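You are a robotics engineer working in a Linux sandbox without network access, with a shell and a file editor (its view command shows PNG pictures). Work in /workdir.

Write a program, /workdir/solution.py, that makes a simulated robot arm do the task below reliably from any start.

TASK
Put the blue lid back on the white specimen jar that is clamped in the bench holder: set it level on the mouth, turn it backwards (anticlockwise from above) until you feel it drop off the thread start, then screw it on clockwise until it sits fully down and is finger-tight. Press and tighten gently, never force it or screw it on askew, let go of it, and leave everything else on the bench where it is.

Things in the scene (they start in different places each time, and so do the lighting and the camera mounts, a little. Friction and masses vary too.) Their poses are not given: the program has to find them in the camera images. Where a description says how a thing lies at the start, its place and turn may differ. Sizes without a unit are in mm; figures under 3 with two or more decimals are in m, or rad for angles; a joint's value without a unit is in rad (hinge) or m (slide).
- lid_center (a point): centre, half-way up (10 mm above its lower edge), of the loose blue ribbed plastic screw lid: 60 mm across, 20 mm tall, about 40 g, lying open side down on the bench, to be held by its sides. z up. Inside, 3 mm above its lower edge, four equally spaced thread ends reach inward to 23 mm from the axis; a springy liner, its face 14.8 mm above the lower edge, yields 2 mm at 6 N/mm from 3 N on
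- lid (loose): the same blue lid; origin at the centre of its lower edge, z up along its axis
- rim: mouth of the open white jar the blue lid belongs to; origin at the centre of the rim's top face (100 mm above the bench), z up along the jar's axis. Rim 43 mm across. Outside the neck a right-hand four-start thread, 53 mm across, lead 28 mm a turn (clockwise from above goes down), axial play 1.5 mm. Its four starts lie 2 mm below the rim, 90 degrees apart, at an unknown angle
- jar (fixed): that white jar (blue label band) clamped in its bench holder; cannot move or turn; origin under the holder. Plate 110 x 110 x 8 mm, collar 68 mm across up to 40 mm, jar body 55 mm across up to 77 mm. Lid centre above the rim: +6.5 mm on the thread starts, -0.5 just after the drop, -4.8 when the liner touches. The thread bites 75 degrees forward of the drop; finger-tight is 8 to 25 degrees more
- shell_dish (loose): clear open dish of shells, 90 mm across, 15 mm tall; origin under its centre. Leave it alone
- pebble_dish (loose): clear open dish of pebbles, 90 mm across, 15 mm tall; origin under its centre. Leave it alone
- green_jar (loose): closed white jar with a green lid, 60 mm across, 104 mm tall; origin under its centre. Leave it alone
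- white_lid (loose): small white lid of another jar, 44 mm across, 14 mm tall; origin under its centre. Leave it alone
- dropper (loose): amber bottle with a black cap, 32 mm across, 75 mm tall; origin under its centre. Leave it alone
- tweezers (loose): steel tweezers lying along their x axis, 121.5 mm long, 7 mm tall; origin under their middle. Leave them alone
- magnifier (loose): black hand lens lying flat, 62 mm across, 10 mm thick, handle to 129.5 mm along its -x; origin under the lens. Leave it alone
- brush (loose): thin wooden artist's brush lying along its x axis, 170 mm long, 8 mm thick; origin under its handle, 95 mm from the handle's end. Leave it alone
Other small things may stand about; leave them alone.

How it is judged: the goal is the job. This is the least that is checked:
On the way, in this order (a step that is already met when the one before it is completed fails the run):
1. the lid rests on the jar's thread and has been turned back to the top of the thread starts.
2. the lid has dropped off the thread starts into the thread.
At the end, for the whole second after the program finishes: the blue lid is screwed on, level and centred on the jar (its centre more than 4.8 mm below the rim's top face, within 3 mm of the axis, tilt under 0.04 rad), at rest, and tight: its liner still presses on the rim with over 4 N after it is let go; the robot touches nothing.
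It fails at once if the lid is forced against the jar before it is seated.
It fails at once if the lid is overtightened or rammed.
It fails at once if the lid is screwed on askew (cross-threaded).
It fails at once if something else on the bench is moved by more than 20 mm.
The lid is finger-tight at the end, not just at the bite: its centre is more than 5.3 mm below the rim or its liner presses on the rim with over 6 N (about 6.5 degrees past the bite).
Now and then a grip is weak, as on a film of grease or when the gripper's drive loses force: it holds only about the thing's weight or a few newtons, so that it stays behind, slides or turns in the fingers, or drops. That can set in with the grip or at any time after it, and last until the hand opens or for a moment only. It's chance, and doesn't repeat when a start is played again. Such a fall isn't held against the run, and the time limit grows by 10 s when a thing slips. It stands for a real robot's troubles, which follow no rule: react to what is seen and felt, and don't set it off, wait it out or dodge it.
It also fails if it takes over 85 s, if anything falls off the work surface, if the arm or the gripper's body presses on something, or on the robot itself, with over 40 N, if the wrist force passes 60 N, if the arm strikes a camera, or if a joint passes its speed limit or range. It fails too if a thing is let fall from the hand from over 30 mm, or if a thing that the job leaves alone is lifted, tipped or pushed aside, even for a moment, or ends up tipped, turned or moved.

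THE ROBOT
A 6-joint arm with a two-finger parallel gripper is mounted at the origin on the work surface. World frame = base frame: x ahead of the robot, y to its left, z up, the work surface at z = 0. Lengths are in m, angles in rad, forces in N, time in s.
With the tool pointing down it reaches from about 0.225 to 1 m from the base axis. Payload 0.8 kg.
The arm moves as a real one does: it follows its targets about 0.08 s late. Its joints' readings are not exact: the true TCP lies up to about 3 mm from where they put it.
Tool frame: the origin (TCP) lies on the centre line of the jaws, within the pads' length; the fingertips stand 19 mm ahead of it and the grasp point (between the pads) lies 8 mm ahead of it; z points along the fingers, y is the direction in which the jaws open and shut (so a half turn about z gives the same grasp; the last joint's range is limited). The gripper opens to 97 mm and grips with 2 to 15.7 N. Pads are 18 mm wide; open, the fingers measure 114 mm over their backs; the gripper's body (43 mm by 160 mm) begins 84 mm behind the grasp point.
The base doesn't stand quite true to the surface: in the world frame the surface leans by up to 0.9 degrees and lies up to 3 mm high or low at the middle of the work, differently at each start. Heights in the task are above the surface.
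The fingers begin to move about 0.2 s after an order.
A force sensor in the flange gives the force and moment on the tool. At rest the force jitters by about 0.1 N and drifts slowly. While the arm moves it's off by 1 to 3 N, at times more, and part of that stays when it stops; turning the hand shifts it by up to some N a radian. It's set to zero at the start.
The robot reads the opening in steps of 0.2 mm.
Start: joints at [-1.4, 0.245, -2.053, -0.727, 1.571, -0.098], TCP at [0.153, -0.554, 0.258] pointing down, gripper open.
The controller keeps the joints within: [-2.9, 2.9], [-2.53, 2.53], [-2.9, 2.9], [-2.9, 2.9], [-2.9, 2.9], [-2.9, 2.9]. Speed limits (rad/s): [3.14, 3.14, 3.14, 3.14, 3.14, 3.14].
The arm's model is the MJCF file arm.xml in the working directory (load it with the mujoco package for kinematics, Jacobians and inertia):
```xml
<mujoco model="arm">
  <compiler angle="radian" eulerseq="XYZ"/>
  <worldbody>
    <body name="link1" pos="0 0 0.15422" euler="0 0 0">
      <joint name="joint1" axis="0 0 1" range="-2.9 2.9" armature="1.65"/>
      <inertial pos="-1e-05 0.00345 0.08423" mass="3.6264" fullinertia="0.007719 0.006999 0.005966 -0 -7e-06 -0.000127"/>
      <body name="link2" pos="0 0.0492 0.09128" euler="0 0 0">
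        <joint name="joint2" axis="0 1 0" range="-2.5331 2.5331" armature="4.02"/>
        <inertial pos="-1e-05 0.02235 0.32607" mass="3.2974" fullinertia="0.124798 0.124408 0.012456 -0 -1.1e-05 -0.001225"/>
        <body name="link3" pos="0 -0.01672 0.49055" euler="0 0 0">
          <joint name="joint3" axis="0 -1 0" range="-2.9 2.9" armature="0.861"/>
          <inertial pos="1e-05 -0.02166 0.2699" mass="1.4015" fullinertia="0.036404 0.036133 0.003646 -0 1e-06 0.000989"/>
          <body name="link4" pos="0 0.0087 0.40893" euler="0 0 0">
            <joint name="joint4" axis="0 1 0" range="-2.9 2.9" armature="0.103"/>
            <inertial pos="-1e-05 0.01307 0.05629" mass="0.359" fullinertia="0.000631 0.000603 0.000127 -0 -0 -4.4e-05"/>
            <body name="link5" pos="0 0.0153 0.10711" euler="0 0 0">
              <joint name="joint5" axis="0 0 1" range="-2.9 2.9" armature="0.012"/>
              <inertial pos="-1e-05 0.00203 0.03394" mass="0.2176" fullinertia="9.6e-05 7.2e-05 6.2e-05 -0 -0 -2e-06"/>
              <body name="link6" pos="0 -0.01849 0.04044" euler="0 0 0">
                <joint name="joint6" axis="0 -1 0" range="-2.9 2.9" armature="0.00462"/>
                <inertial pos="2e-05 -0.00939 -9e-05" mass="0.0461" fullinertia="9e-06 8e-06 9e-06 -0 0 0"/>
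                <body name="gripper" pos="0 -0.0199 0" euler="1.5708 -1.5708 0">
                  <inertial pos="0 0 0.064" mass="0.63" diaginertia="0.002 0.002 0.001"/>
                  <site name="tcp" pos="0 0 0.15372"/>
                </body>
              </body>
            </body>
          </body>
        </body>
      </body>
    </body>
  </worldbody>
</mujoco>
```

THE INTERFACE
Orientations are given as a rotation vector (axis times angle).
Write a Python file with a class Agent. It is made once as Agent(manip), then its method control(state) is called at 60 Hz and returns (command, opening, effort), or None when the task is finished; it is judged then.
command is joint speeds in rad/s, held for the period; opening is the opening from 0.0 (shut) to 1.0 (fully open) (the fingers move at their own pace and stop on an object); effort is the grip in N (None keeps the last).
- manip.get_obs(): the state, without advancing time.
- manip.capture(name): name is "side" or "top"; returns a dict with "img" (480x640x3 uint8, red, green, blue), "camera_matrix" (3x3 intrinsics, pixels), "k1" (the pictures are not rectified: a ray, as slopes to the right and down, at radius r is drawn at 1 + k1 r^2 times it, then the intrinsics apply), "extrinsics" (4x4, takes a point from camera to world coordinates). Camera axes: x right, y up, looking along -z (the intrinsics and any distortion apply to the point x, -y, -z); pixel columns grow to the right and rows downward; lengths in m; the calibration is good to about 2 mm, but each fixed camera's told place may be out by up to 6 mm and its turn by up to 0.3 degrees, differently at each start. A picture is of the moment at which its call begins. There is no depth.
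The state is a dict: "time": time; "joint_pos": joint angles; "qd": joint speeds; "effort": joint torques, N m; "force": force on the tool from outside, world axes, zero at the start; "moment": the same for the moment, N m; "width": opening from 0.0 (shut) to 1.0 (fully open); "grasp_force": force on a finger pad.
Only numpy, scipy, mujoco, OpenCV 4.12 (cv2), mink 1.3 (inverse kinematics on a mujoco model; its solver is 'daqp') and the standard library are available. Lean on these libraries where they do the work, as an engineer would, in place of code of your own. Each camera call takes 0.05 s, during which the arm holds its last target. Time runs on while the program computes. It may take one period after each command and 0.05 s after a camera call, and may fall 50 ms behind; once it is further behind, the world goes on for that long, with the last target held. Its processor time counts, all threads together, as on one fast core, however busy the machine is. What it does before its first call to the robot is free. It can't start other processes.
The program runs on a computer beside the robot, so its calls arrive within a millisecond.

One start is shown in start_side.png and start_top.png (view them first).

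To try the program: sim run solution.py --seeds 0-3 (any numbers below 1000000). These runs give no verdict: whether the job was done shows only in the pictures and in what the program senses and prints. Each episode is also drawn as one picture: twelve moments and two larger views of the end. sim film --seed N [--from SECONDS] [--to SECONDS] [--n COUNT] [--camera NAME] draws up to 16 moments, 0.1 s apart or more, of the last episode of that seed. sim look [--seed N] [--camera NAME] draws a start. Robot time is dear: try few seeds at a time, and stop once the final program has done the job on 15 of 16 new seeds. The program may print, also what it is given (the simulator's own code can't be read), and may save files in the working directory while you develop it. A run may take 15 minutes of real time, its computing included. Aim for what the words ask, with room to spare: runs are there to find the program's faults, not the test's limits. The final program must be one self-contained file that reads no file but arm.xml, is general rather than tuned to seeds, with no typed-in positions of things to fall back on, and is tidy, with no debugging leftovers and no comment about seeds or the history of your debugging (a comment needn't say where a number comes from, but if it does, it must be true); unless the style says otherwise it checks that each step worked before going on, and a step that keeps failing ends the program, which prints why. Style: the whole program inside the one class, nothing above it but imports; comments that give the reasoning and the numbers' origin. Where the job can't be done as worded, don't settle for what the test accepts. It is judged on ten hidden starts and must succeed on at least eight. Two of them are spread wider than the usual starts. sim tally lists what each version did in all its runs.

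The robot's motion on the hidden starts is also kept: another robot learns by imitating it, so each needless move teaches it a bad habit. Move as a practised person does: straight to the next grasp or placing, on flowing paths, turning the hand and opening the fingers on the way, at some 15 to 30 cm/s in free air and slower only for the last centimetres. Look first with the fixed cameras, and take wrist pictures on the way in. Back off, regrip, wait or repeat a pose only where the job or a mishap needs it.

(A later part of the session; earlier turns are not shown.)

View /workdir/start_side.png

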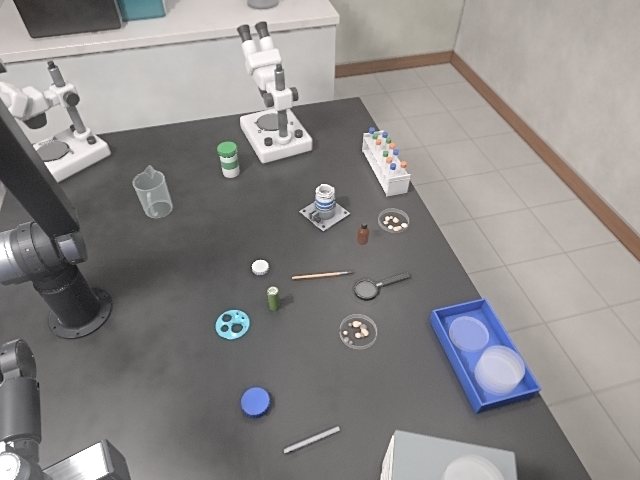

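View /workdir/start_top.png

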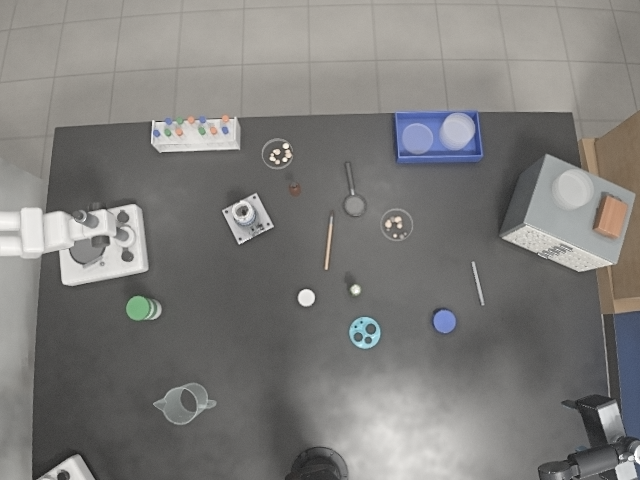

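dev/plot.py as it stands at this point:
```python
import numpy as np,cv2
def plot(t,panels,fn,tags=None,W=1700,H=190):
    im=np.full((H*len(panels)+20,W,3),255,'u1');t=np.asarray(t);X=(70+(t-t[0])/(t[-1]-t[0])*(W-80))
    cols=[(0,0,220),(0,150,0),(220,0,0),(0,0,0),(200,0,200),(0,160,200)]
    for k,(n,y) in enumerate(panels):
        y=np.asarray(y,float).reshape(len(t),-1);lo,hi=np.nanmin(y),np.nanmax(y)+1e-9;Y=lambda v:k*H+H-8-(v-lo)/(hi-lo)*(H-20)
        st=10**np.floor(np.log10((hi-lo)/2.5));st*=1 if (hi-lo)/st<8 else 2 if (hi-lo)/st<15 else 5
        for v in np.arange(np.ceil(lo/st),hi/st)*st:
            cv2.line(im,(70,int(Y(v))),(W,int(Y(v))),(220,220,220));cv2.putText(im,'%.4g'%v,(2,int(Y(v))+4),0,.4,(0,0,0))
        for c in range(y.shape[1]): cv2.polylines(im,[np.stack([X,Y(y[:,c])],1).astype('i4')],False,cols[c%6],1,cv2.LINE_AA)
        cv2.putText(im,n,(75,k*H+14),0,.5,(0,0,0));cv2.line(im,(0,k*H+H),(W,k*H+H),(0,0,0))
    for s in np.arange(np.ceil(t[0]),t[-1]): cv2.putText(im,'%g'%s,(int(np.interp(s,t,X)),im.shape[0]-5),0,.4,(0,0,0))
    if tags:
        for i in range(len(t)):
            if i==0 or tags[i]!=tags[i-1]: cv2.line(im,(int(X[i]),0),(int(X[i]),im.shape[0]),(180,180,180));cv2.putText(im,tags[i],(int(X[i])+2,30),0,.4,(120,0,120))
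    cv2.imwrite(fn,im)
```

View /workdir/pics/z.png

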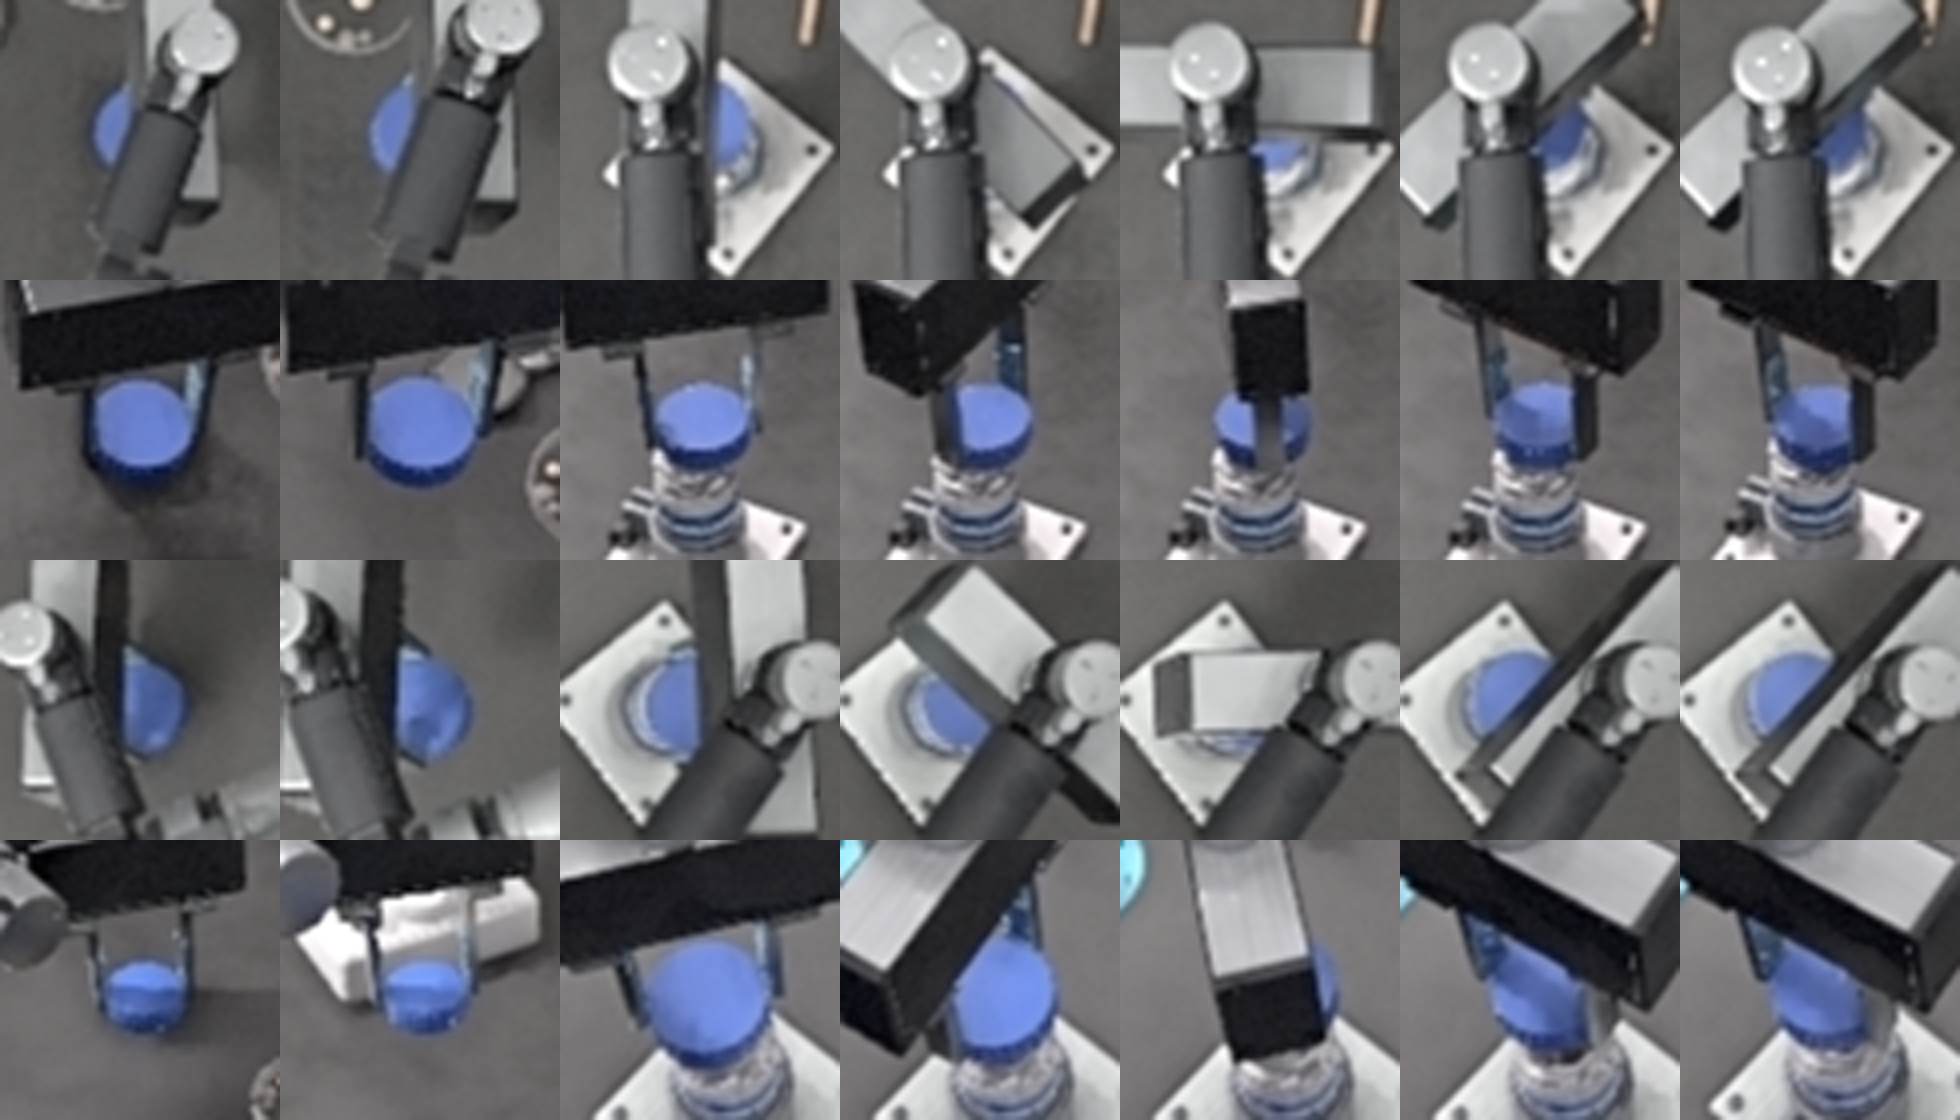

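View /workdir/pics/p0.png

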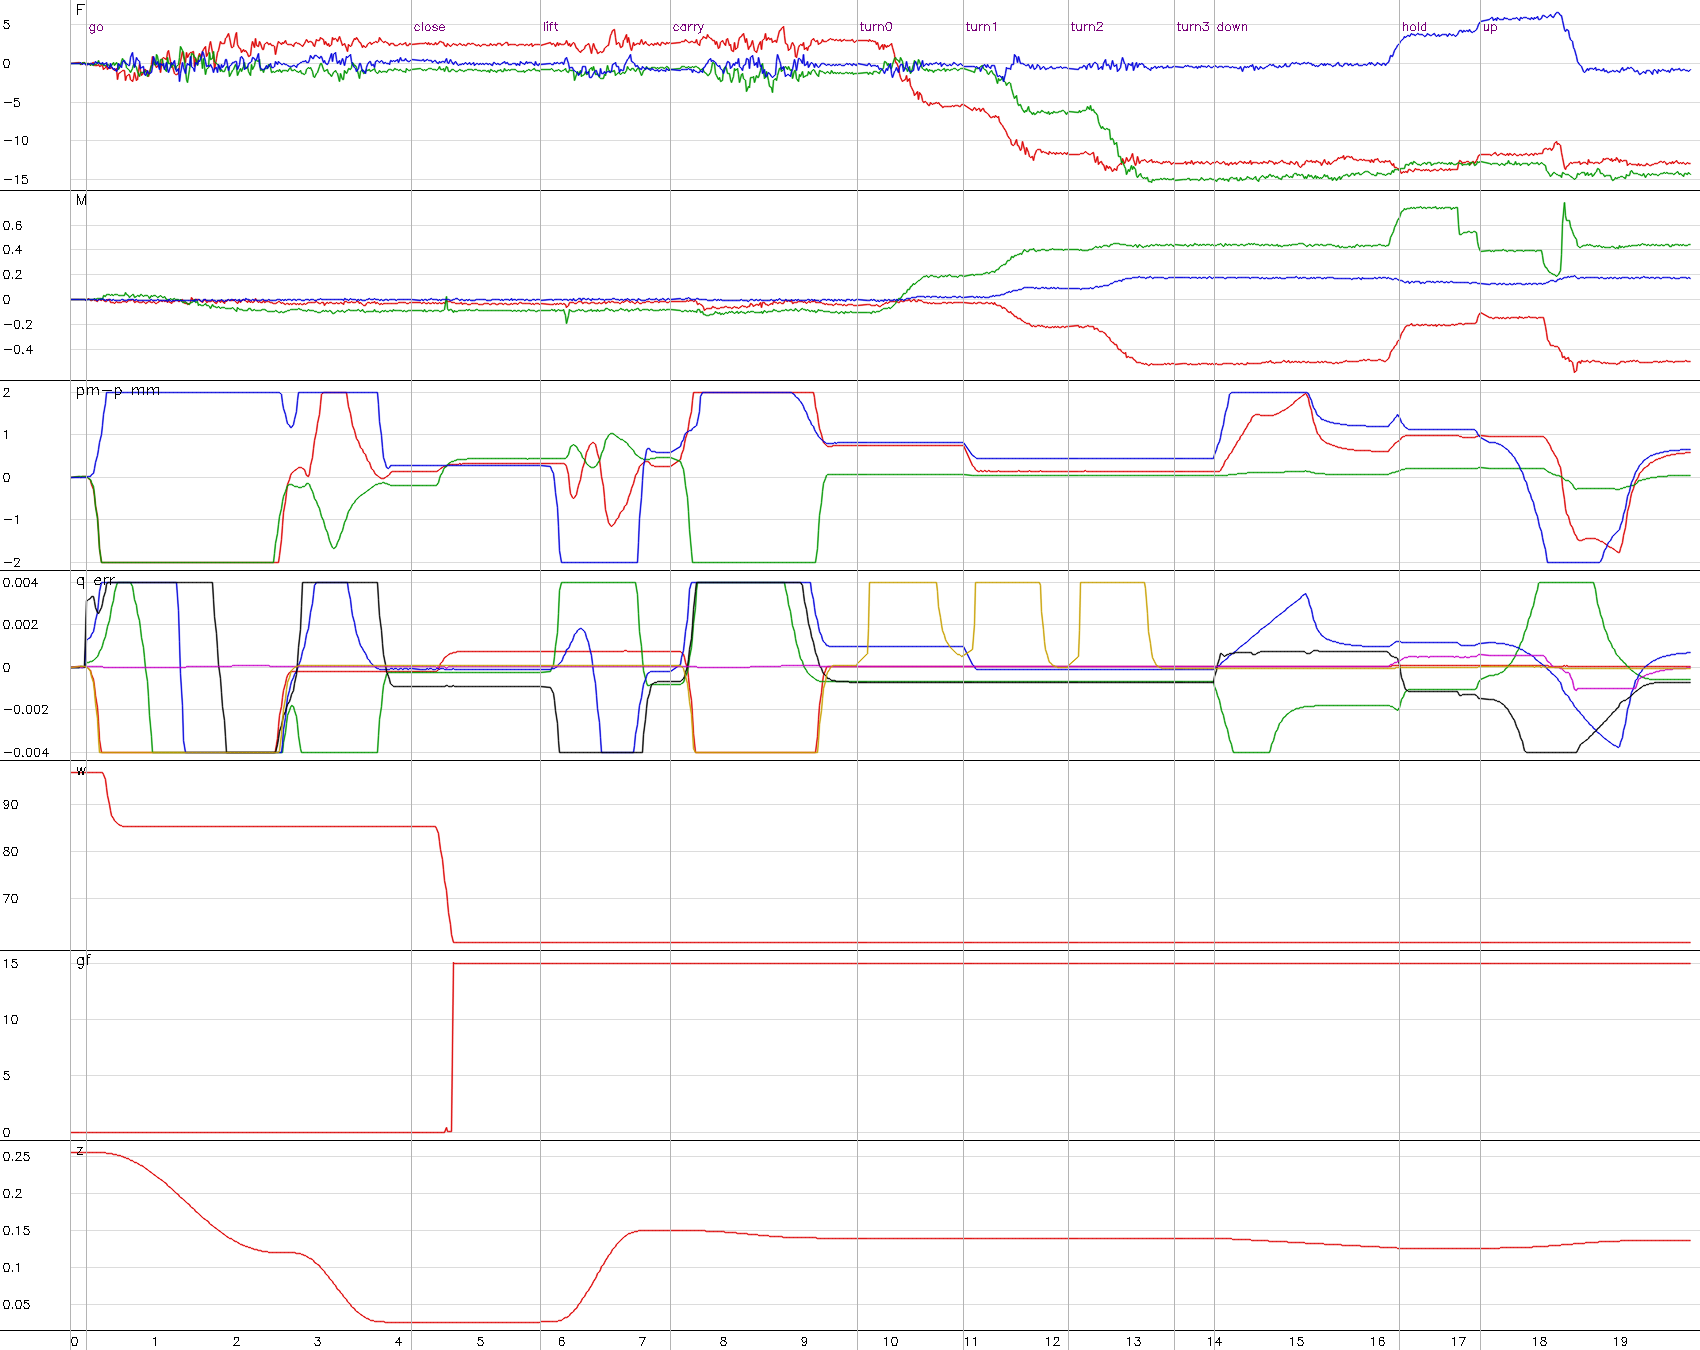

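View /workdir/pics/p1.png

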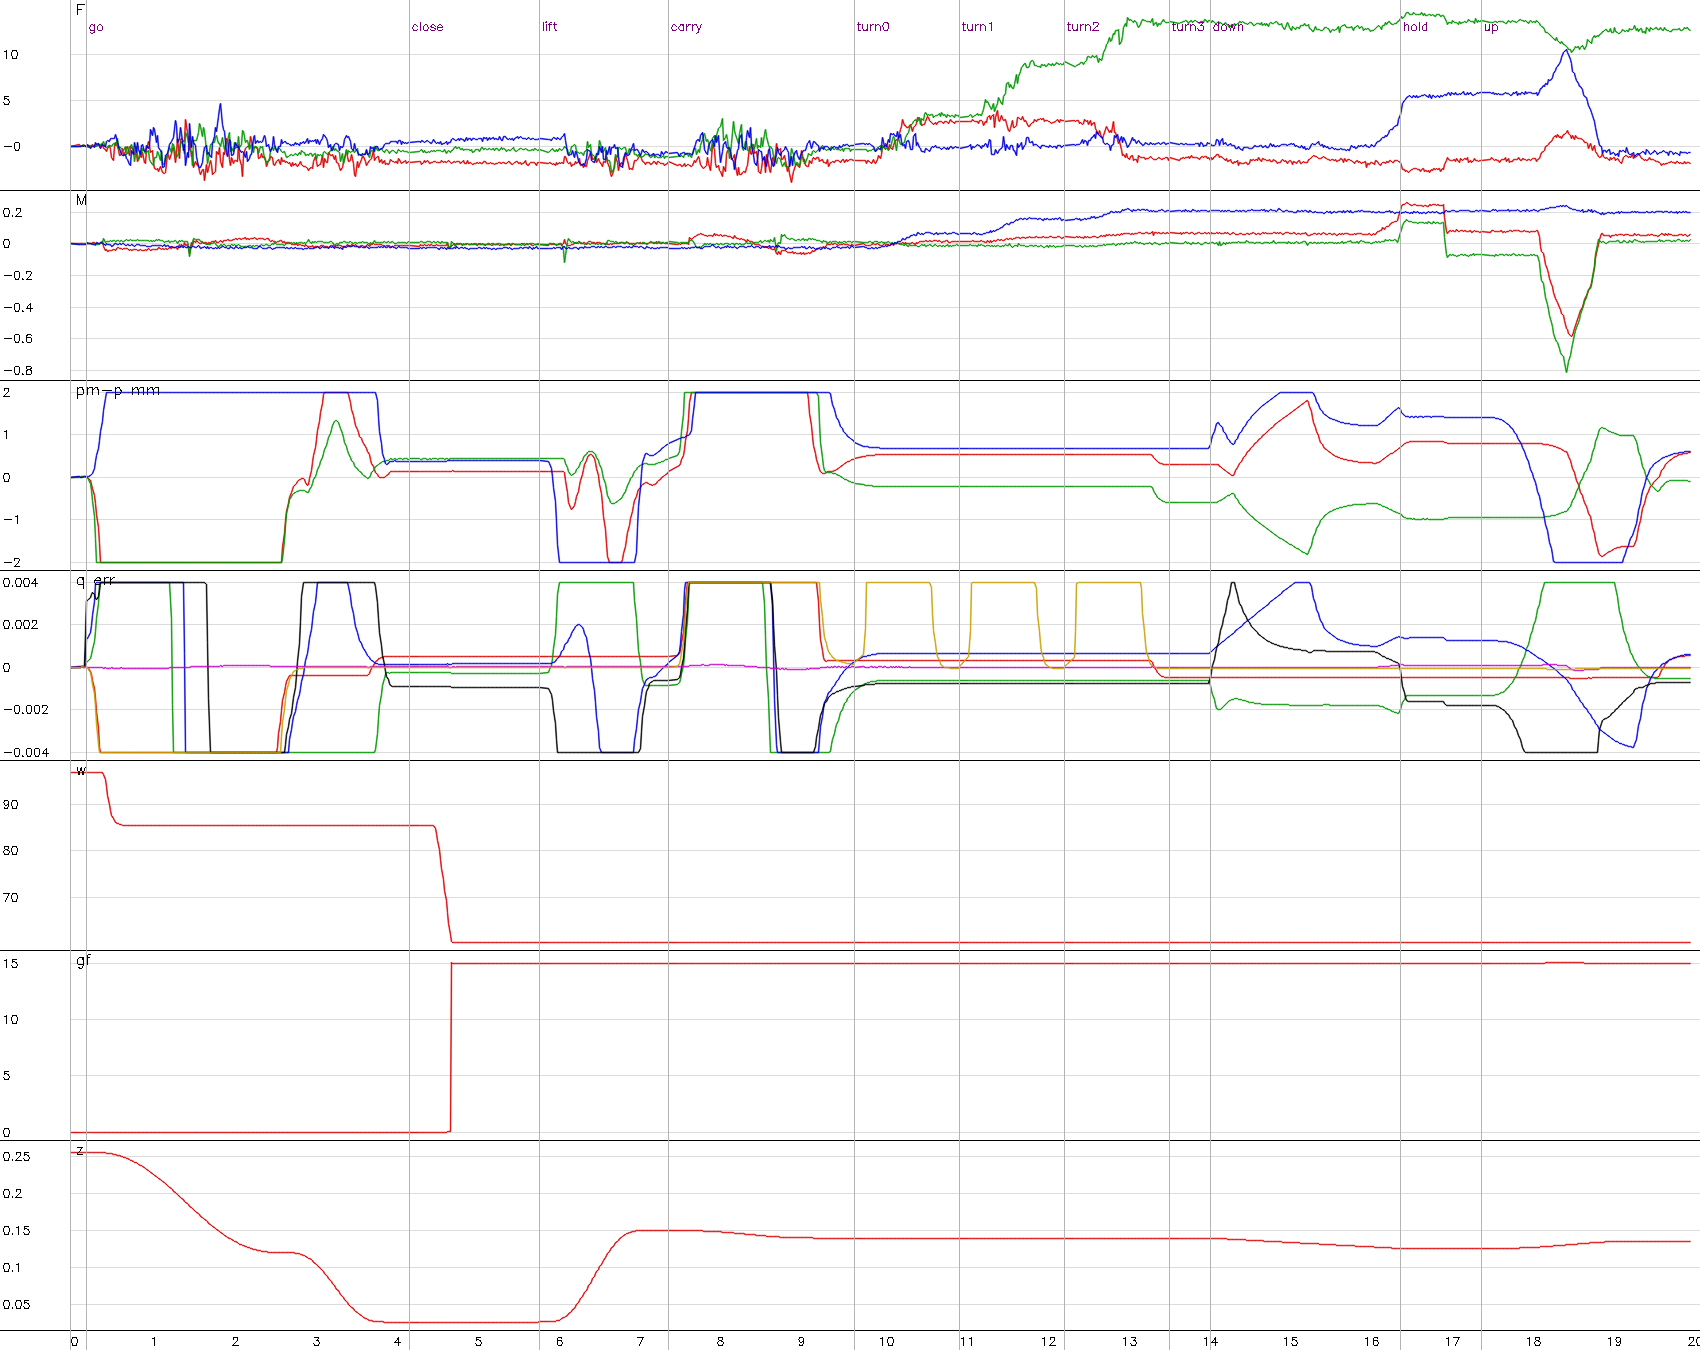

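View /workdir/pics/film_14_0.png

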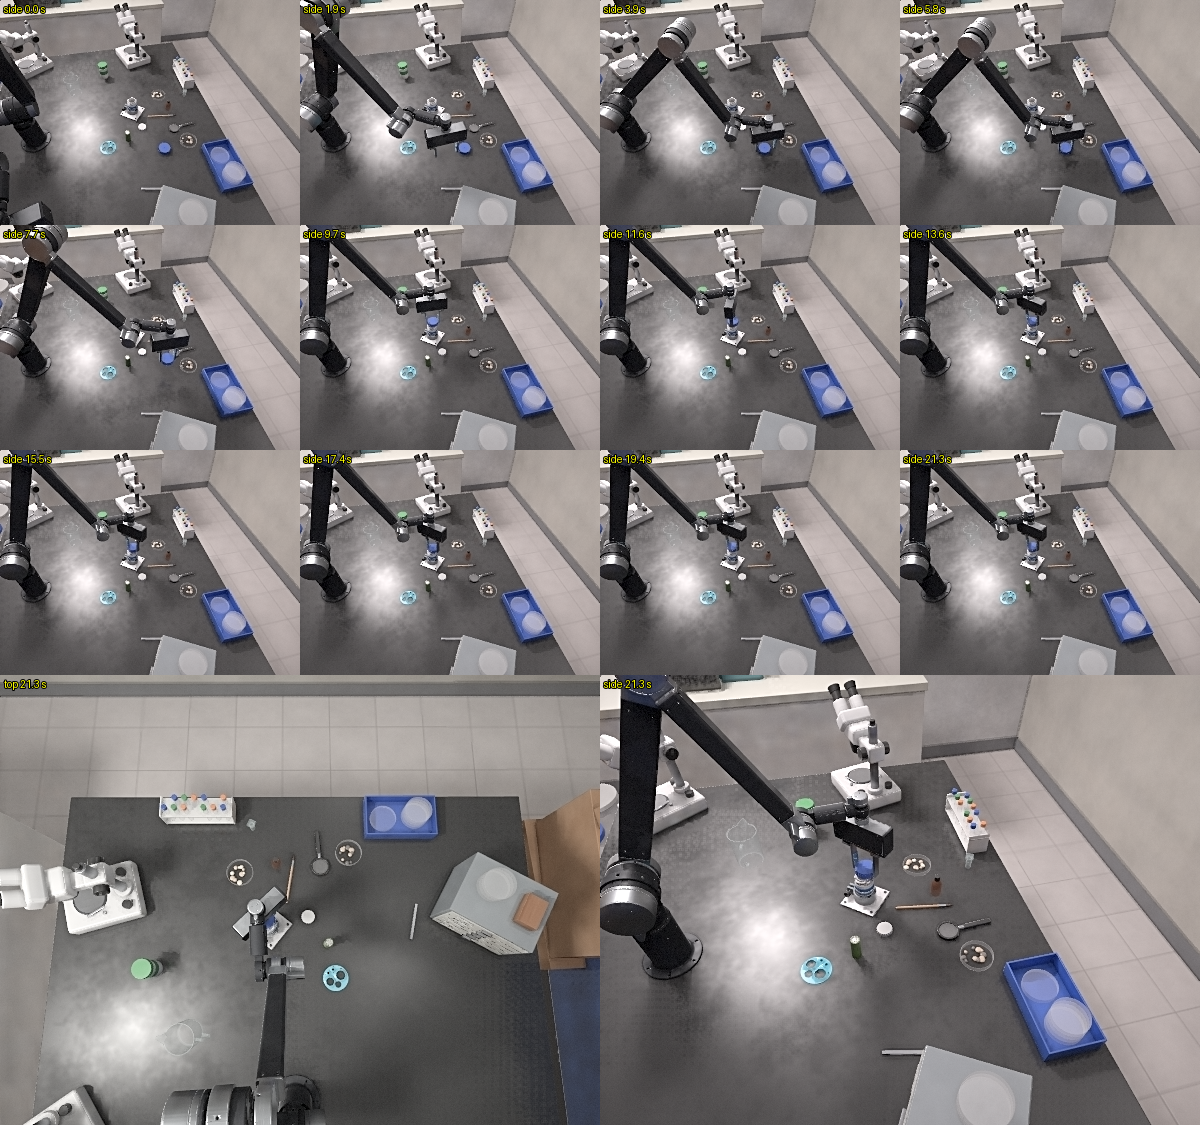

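```bash
cd /workdir; cat > dev/a2.py <<'E'
import pickle,glob,sys;sys.path.insert(0,'dev')
from plot import *
np.set_printoptions(precision=3,suppress=True,linewidth=150)
for k,f in enumerate(sorted(glob.glob('dev/e1_*'))):
    L,C=pickle.load(open(f,'rb'));A=lambda n:np.array([x[n] for x in L]);t=A('time')
    m=t>13.5;q=A('q');qm=A('joint_pos');e=A('effort');i0=m.argmax()
    P=[]
    for j in(1,2,3):
        P+=[('q%d cmd,meas mrad'%(j+1),1e3*(np.c_[q[m,j],qm[m,j]]-q[i0,j])),('eff',e[m,j])]
    plot(t[m],P+[('Fz',A('force')[m,2])],f'pics/p{k}.png',[x['tag'] for x in L[i0:]])
    for T in(.15,3.9,5.8,7.8,9.9,11.2,12.3,13.9,20.5):
        i=np.searchsorted(t,T);s=slice(max(0,i-10),i);print(T,L[i-1]['tag'],round(L[i-1]['yaw'],2),A('force')[s].mean(0),A('moment')[s].mean(0),A('moment')[s].std(0))
E
python dev/a2.py
```

View /workdir/pics/p0.png

View /workdir/pics/p1.png

```text
0.15  -1.3 [ 0.002 -0.049  0.031] [0.    0.001 0.002] [0.001 0.002 0.002]
3.9 go -1.57 [ 2.876 -1.001  0.13 ] [-0.03  -0.094 -0.002] [0.007 0.006 0.004]
5.8 close -1.57 [ 2.451 -0.871  0.006] [-0.034 -0.088 -0.002] [0.004 0.003 0.004]
7.8 carry -1.57 [ 2.837 -0.528 -0.998] [-0.023 -0.092  0.004] [0.015 0.006 0.001]
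9.9 turn0 -1.56 [ 2.957 -1.278 -0.138] [-0.043 -0.105 -0.003] [0.003 0.003 0.002]
11.2 turn1 -0.77 [-5.656 -0.78  -0.318] [-0.025  0.195  0.02 ] [0.003 0.007 0.003]
12.3 turn1 0.0 [-11.662  -6.284  -0.549] [-0.22   0.402  0.091] [0.003 0.002 0.002]
13.9 turn3 0.79 [-12.843 -15.043  -0.427] [-0.521  0.44   0.176] [0.003 0.006 0.002]
20.5 up 0.79 [-12.92  -14.285  -0.838] [-0.498  0.44   0.175] [0.002 0.004 0.003]
0.15  -1.3 [ 0.075  0.019 -0.054] [ 0.003  0.001 -0.003] [0.001 0.003 0.004]
3.9 go -1.57 [-1.379 -0.39  -0.221] [-0.005  0.009 -0.021] [0.003 0.004 0.003]
5.8 close -1.57 [-1.864 -0.395  0.786] [-0.004 -0.001 -0.025] [0.003 0.002 0.005]
7.8 carry -1.57 [-1.805 -0.726 -0.235] [ 0.037  0.002 -0.023] [0.021 0.017 0.004]
9.9 turn0 -1.56 [-1.597 -0.425  0.14 ] [-0.008  0.013 -0.023] [0.003 0.002 0.005]
11.2 turn1 -0.77 [ 2.678  3.316 -0.127] [ 0.016 -0.01   0.067] [0.002 0.003 0.004]
12.3 turn1 0.0 [ 2.708  8.955 -0.051] [ 0.042 -0.015  0.158] [0.003 0.002 0.004]
13.9 turn3 0.79 [-1.262 13.607  0.209] [0.069 0.005 0.21 ] [0.004 0.004 0.004]
20.5 up 0.79 [-1.834 12.808 -0.747] [0.056 0.021 0.2  ] [0.003 0.004 0.005]
```

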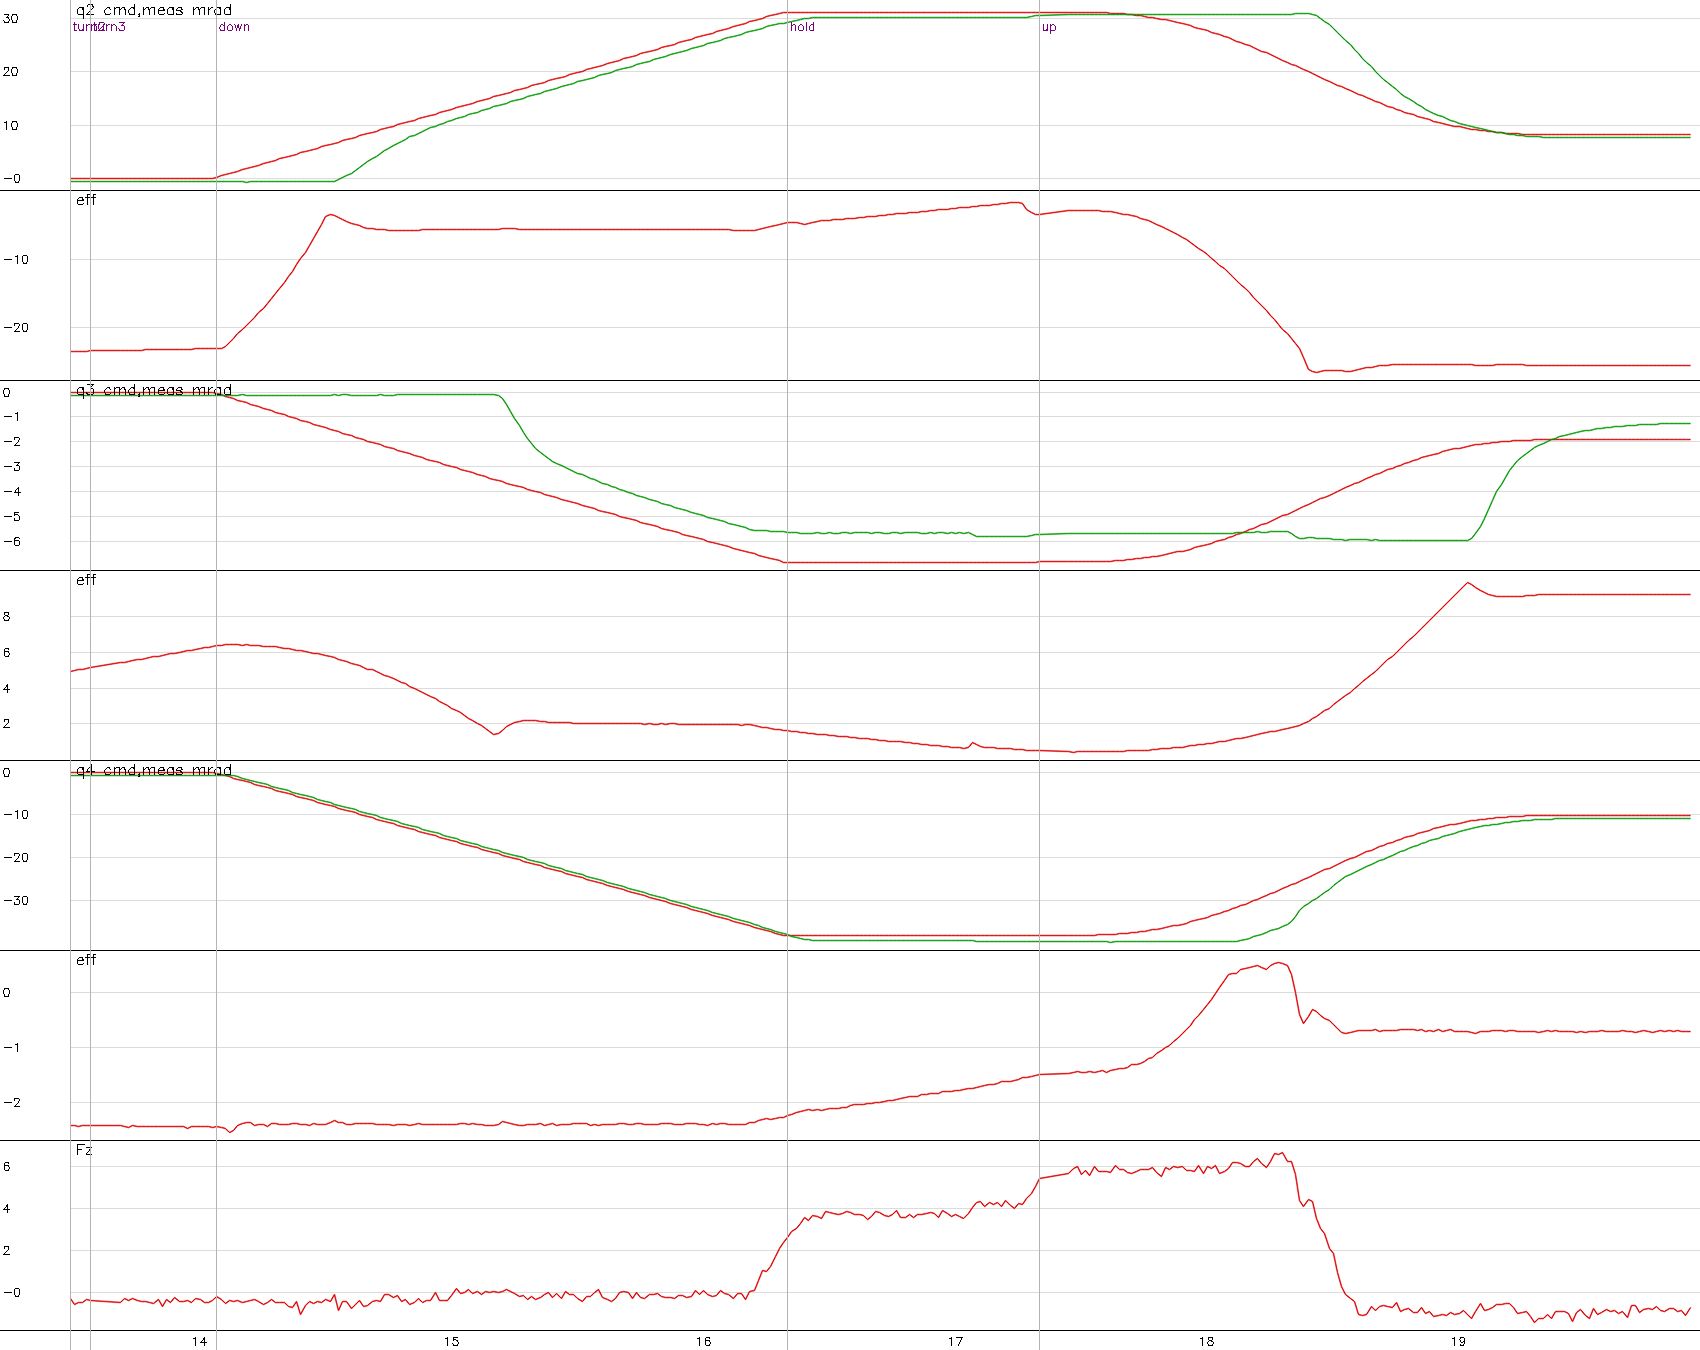

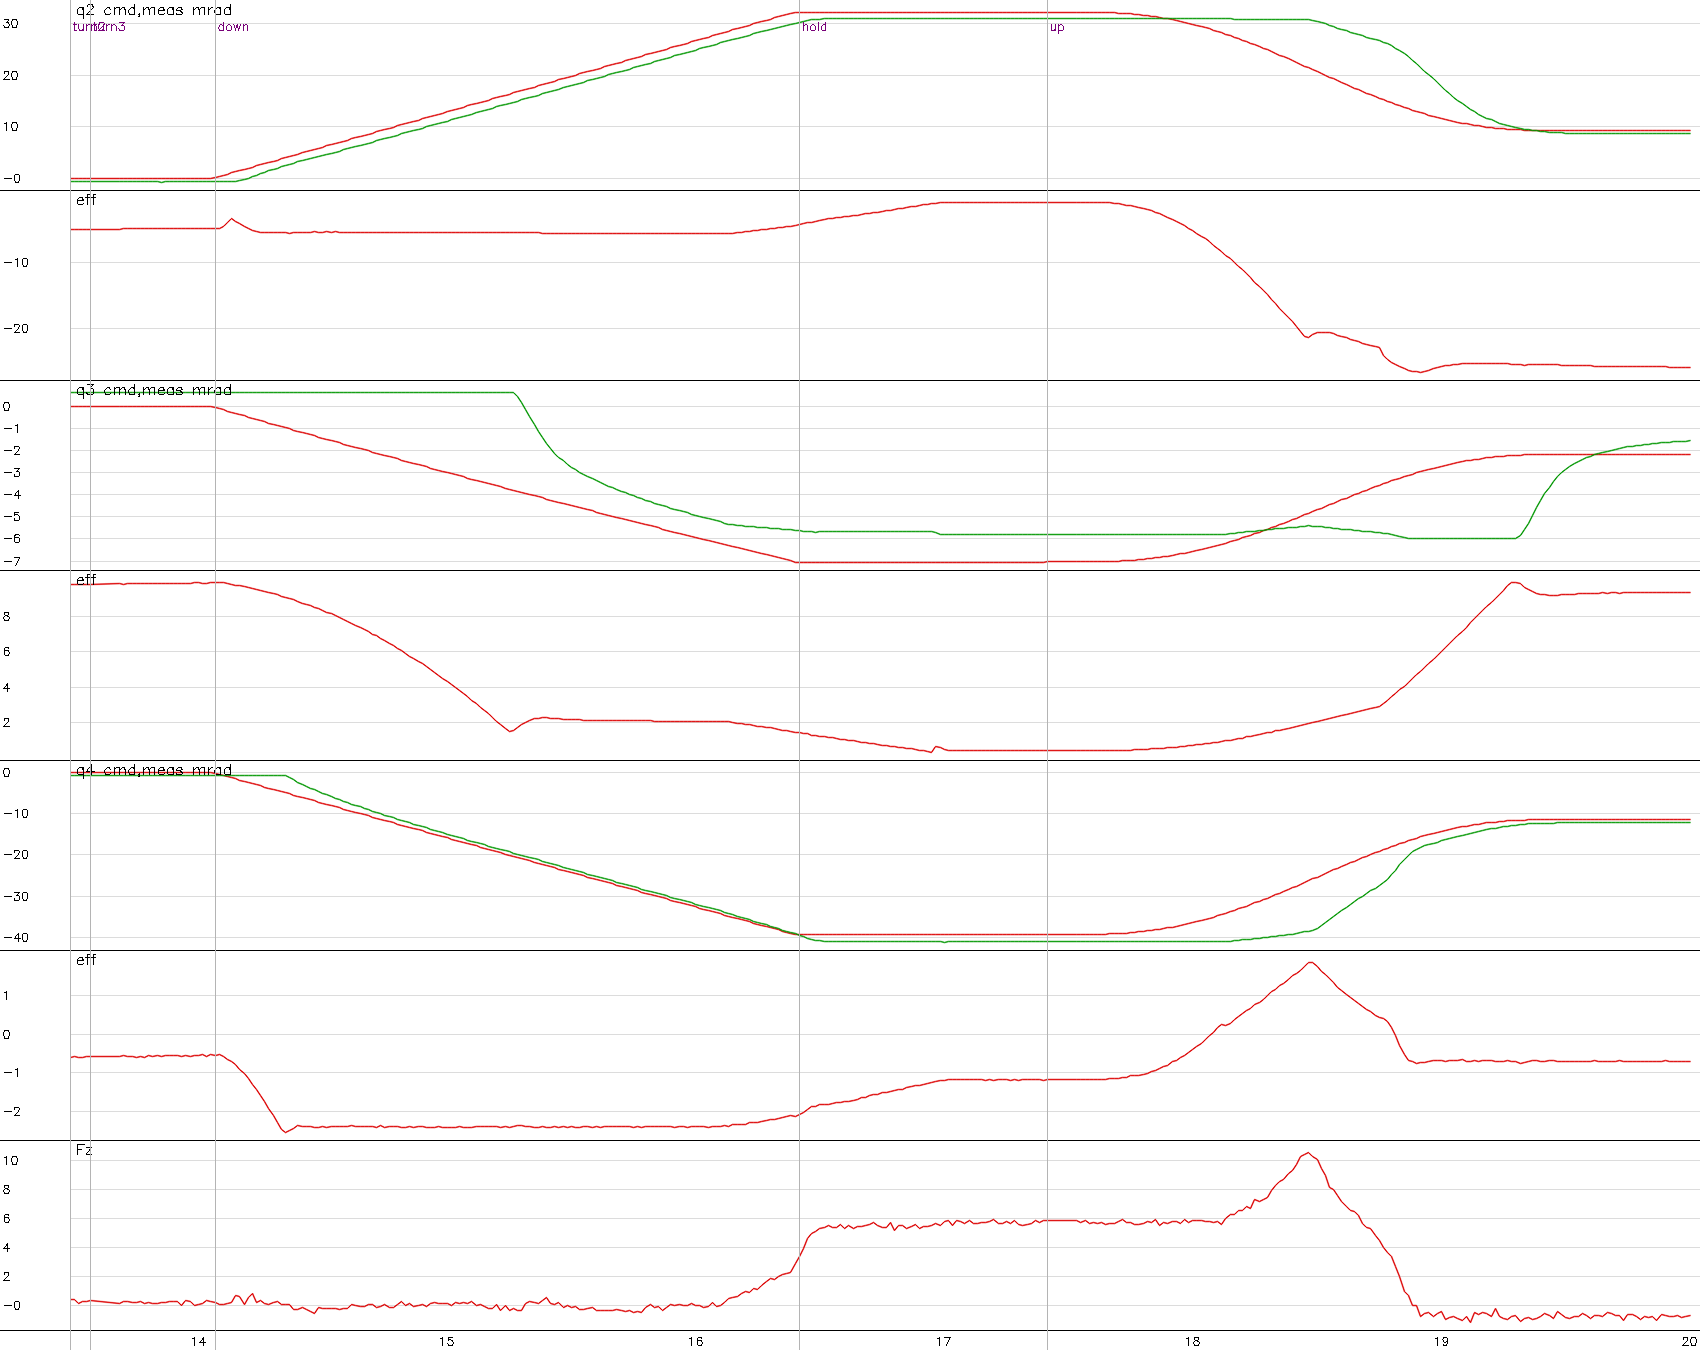

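```bash
cd /workdir; cat > dev/a3.py <<'E'
import pickle,glob,sys,mujoco;sys.path.insert(0,'dev')
from plot import *
np.set_printoptions(precision=4,suppress=True,linewidth=150)
M=mujoco.MjModel.from_xml_path('arm.xml');D=mujoco.MjData(M)
for k,f in enumerate(sorted(glob.glob('dev/e1_*'))):
    L,C=pickle.load(open(f,'rb'));A=lambda n:np.array([x[n] for x in L]);t=A('time')
    q=A('q');qm=A('joint_pos');e=A('effort');qd=A('qd');G=[]
    for a,b in zip(qm,qd): D.qpos[:]=a;D.qvel[:]=b;mujoco.mj_forward(M,D);G.append(D.qfrc_bias.copy())
    G=np.array(G);r=e-G
    m=(t>.2)&(t<16)
    print(np.unique(np.round(np.diff(t),4),return_counts=True))
    plot(t,[('fr%d'%j,r[:,j]) for j in range(6)]+[('qd',np.clip(qd[:,:4],-.02,.02))],f'pics/p{k}.png',[x['tag'] for x in L])
    tt=np.c_[t,t+1/60].ravel()+np.tile([1e-6,0],len(t));qq=np.stack([np.r_[q[:1],q[:-1]],q],1).reshape(-1,6)
    tf=np.arange(0,t[-1],.001)
    for j in range(6):
        best=[]
        for dl in np.arange(0,.09,.004):
          for tau in (.001,.01,.02,.03,.05):
            from scipy.signal import lfilter
            a=np.exp(-.001/tau);u=np.interp(tf-dl,tt,qq[:,j]);u=lfilter([1-a],[1,-a],u-u[0])+u[0]
            er=np.interp(t,tf,u)-qm[:,j];I=np.interp(t,tf,np.cumsum(u-np.interp(tf,t,qm[:,j]))*.001);v=np.interp(t,tf,np.gradient(u,tf))
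            mm=(t>13.9)&(t<16.2) if j in(1,2,3) else (t>.2)&(t<3.8)
            X=np.c_[er,I,qd[:,j],v,t,t*0+1][mm];c=np.linalg.lstsq(X,r[mm,j],rcond=None)[0];best.append((np.std(X@c-r[mm,j]),dl,tau,c))
        b=min(best,key=lambda x:x[0]);print(j,np.round(b[:3],4),b[3])
    i=np.searchsorted(t,13.9)
    if k==1:
        for n in range(i,i+22):print(round(t[n],3),1e3*(q[n,1:4]-q[i,1:4]),1e3*(qm[n,1:4]-q[i,1:4]),qd[n,1:4],r[n,1:4])
E
python dev/a3.py
```

View /workdir/pics/p1.png

```text
(array([0.0166, 0.0167, 0.1166, 0.1167]), array([380, 754,   1,   8]))
0 [0.5781 0.012  0.001 ] [745.1943  49.0083 -62.0948  20.7758  -0.0884   1.5387]
1 [0.2381 0.04   0.05  ] [1914.2103 7657.2443 -126.9535  182.0501   -2.3712  -85.8917]
2 [0.0581 0.052  0.001 ] [ 720.3025 2843.0798  -27.7588   17.1137    2.0831   -9.5364]
3 [0.0122 0.024  0.05  ] [347.9923 964.368   -2.1135   1.0636  -0.7647  -0.4749]
4 [0.0099 0.012  0.001 ] [142.0129 154.4475   0.6553  74.0831  -0.0035   0.0052]
5 [0.0206 0.044  0.03  ] [ 71.1135 643.9615  -0.0153   0.5238   0.1026   0.0202]
(array([0.0166, 0.0167, 0.1167]), array([383, 756,   9]))
0 [0.5497 0.     0.03  ] [1170.5205    7.4174  -55.9747    5.0329    0.6817    1.7124]
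1 [0.135 0.004 0.05 ] [1813.9182 2297.6554  -50.7839   18.4138   -2.0393  -23.3533]
2 [0.0608 0.06   0.001 ] [ 740.6366 2852.4196  -28.7453   29.8408    1.9361   -5.0827]
3 [0.0134 0.02   0.05  ] [ 384.2708 1545.1826   -4.5784    6.6373   -1.1249   -0.0396]
4 [0.0184 0.088  0.05  ] [ 596.8872  -33.9323    0.6142 -199.4235    0.0023    0.0089]
5 [0.0176 0.044  0.03  ] [ 66.9006 736.3368  -0.5531   1.1423   0.0082   0.0369]
13.9 [0. 0. 0.] [-0.6311  0.6298 -0.7871] [-0.0001 -0.001  -0.0019] [10.521   4.2521  0.9171]
13.917 [0. 0. 0.] [-0.6342  0.6311 -0.7875] [-0.0007  0.0014  0.0006] [10.5255  4.2572  0.9127]
13.933 [0. 0. 0.] [-0.6326  0.63   -0.7857] [ 0.0012 -0.0021  0.0057] [10.521   4.2391  0.9139]
13.95 [0. 0. 0.] [-0.6337  0.6299 -0.7865] [ 0.0005 -0.0007  0.0016] [10.5227  4.2476  0.9168]
13.967 [0. 0. 0.] [-0.6351  0.6301 -0.7862] [-0.0014  0.0026  0.0018] [10.5247  4.2498  0.9078]
13.983 [0. 0. 0.] [-0.6327  0.6303 -0.7852] [0.0023 0.003  0.0003] [10.5322  4.2547  0.9242]
14.0 [0. 0. 0.] [-0.6339  0.6303 -0.7889] [-0.0005  0.0032 -0.0002] [10.5425  4.2531  0.9096]
14.017 [0. 0. 0.] [-0.6338  0.6294 -0.7866] [-0.0028  0.0003 -0.0004] [10.5359  4.2727  0.9185]
14.033 [0. 0. 0.] [-0.6336  0.6307 -0.7873] [-0.0025 -0.0001  0.0009] [10.5478  4.269   0.9189]
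14.05 [0. 0. 0.] [-0.6314  0.6312 -0.7895] [-0.0026  0.0022 -0.0028] [10.5568  4.258   0.9388]
14.067 [0. 0. 0.] [-0.6317  0.6296 -0.7891] [-0.0005 -0.0003  0.0029] [10.5614  4.2594  0.9003]
14.083 [0. 0. 0.] [-0.6339  0.6299 -0.7895] [-0.0001  0.0012 -0.0012] [10.5615  4.2743  0.9445]
14.1 [ 0.2254 -0.0542 -0.2796] [-0.6326  0.6295 -0.7858] [ 0.0001 -0.002  -0.0003] [10.5714  4.278   0.9332]
14.117 [ 0.4508 -0.1083 -0.5591] [-0.6325  0.6328 -0.786 ] [-0.0016  0.0015 -0.0006] [10.5739  4.2841  0.9379]
14.133 [ 0.6763 -0.1624 -0.8387] [-0.631   0.6295 -0.788 ] [-0.004  -0.0009 -0.002 ] [10.9111  4.2765  0.8978]
14.15 [ 0.9018 -0.2164 -1.1182] [-0.6337  0.6319 -0.7872] [-0.0021  0.0019  0.0001] [11.4761  4.2246  0.8305]
14.167 [ 1.1274 -0.2704 -1.3977] [-0.6333  0.629  -0.7849] [ 0.0009 -0.0051 -0.0021] [12.0815  4.1791  0.7729]
14.183 [ 1.353  -0.3243 -1.6772] [-0.5977  0.6384 -0.8098] [ 0.0053  0.0016 -0.0033] [11.5936  4.1392  0.6818]
14.2 [ 1.5786 -0.3781 -1.9567] [-0.435   0.6504 -0.8091] [ 0.0125 -0.0008  0.0061] [11.2591  4.1059  0.5631]
14.217 [ 1.8043 -0.4319 -2.2362] [-0.2142  0.6162 -0.7782] [ 0.0161  0.0009 -0.0015] [10.8179  4.0549  0.4564]
14.233 [ 2.03   -0.4856 -2.5156] [ 0.051   0.64   -0.7976] [ 0.0146  0.0029 -0.0014] [10.4667  4.0036  0.3411]
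14.25 [ 2.2558 -0.5392 -2.795 ] [ 0.3331  0.6375 -0.7949] [ 0.0189 -0.004   0.0006] [10.2868  3.9562  0.1875]
```

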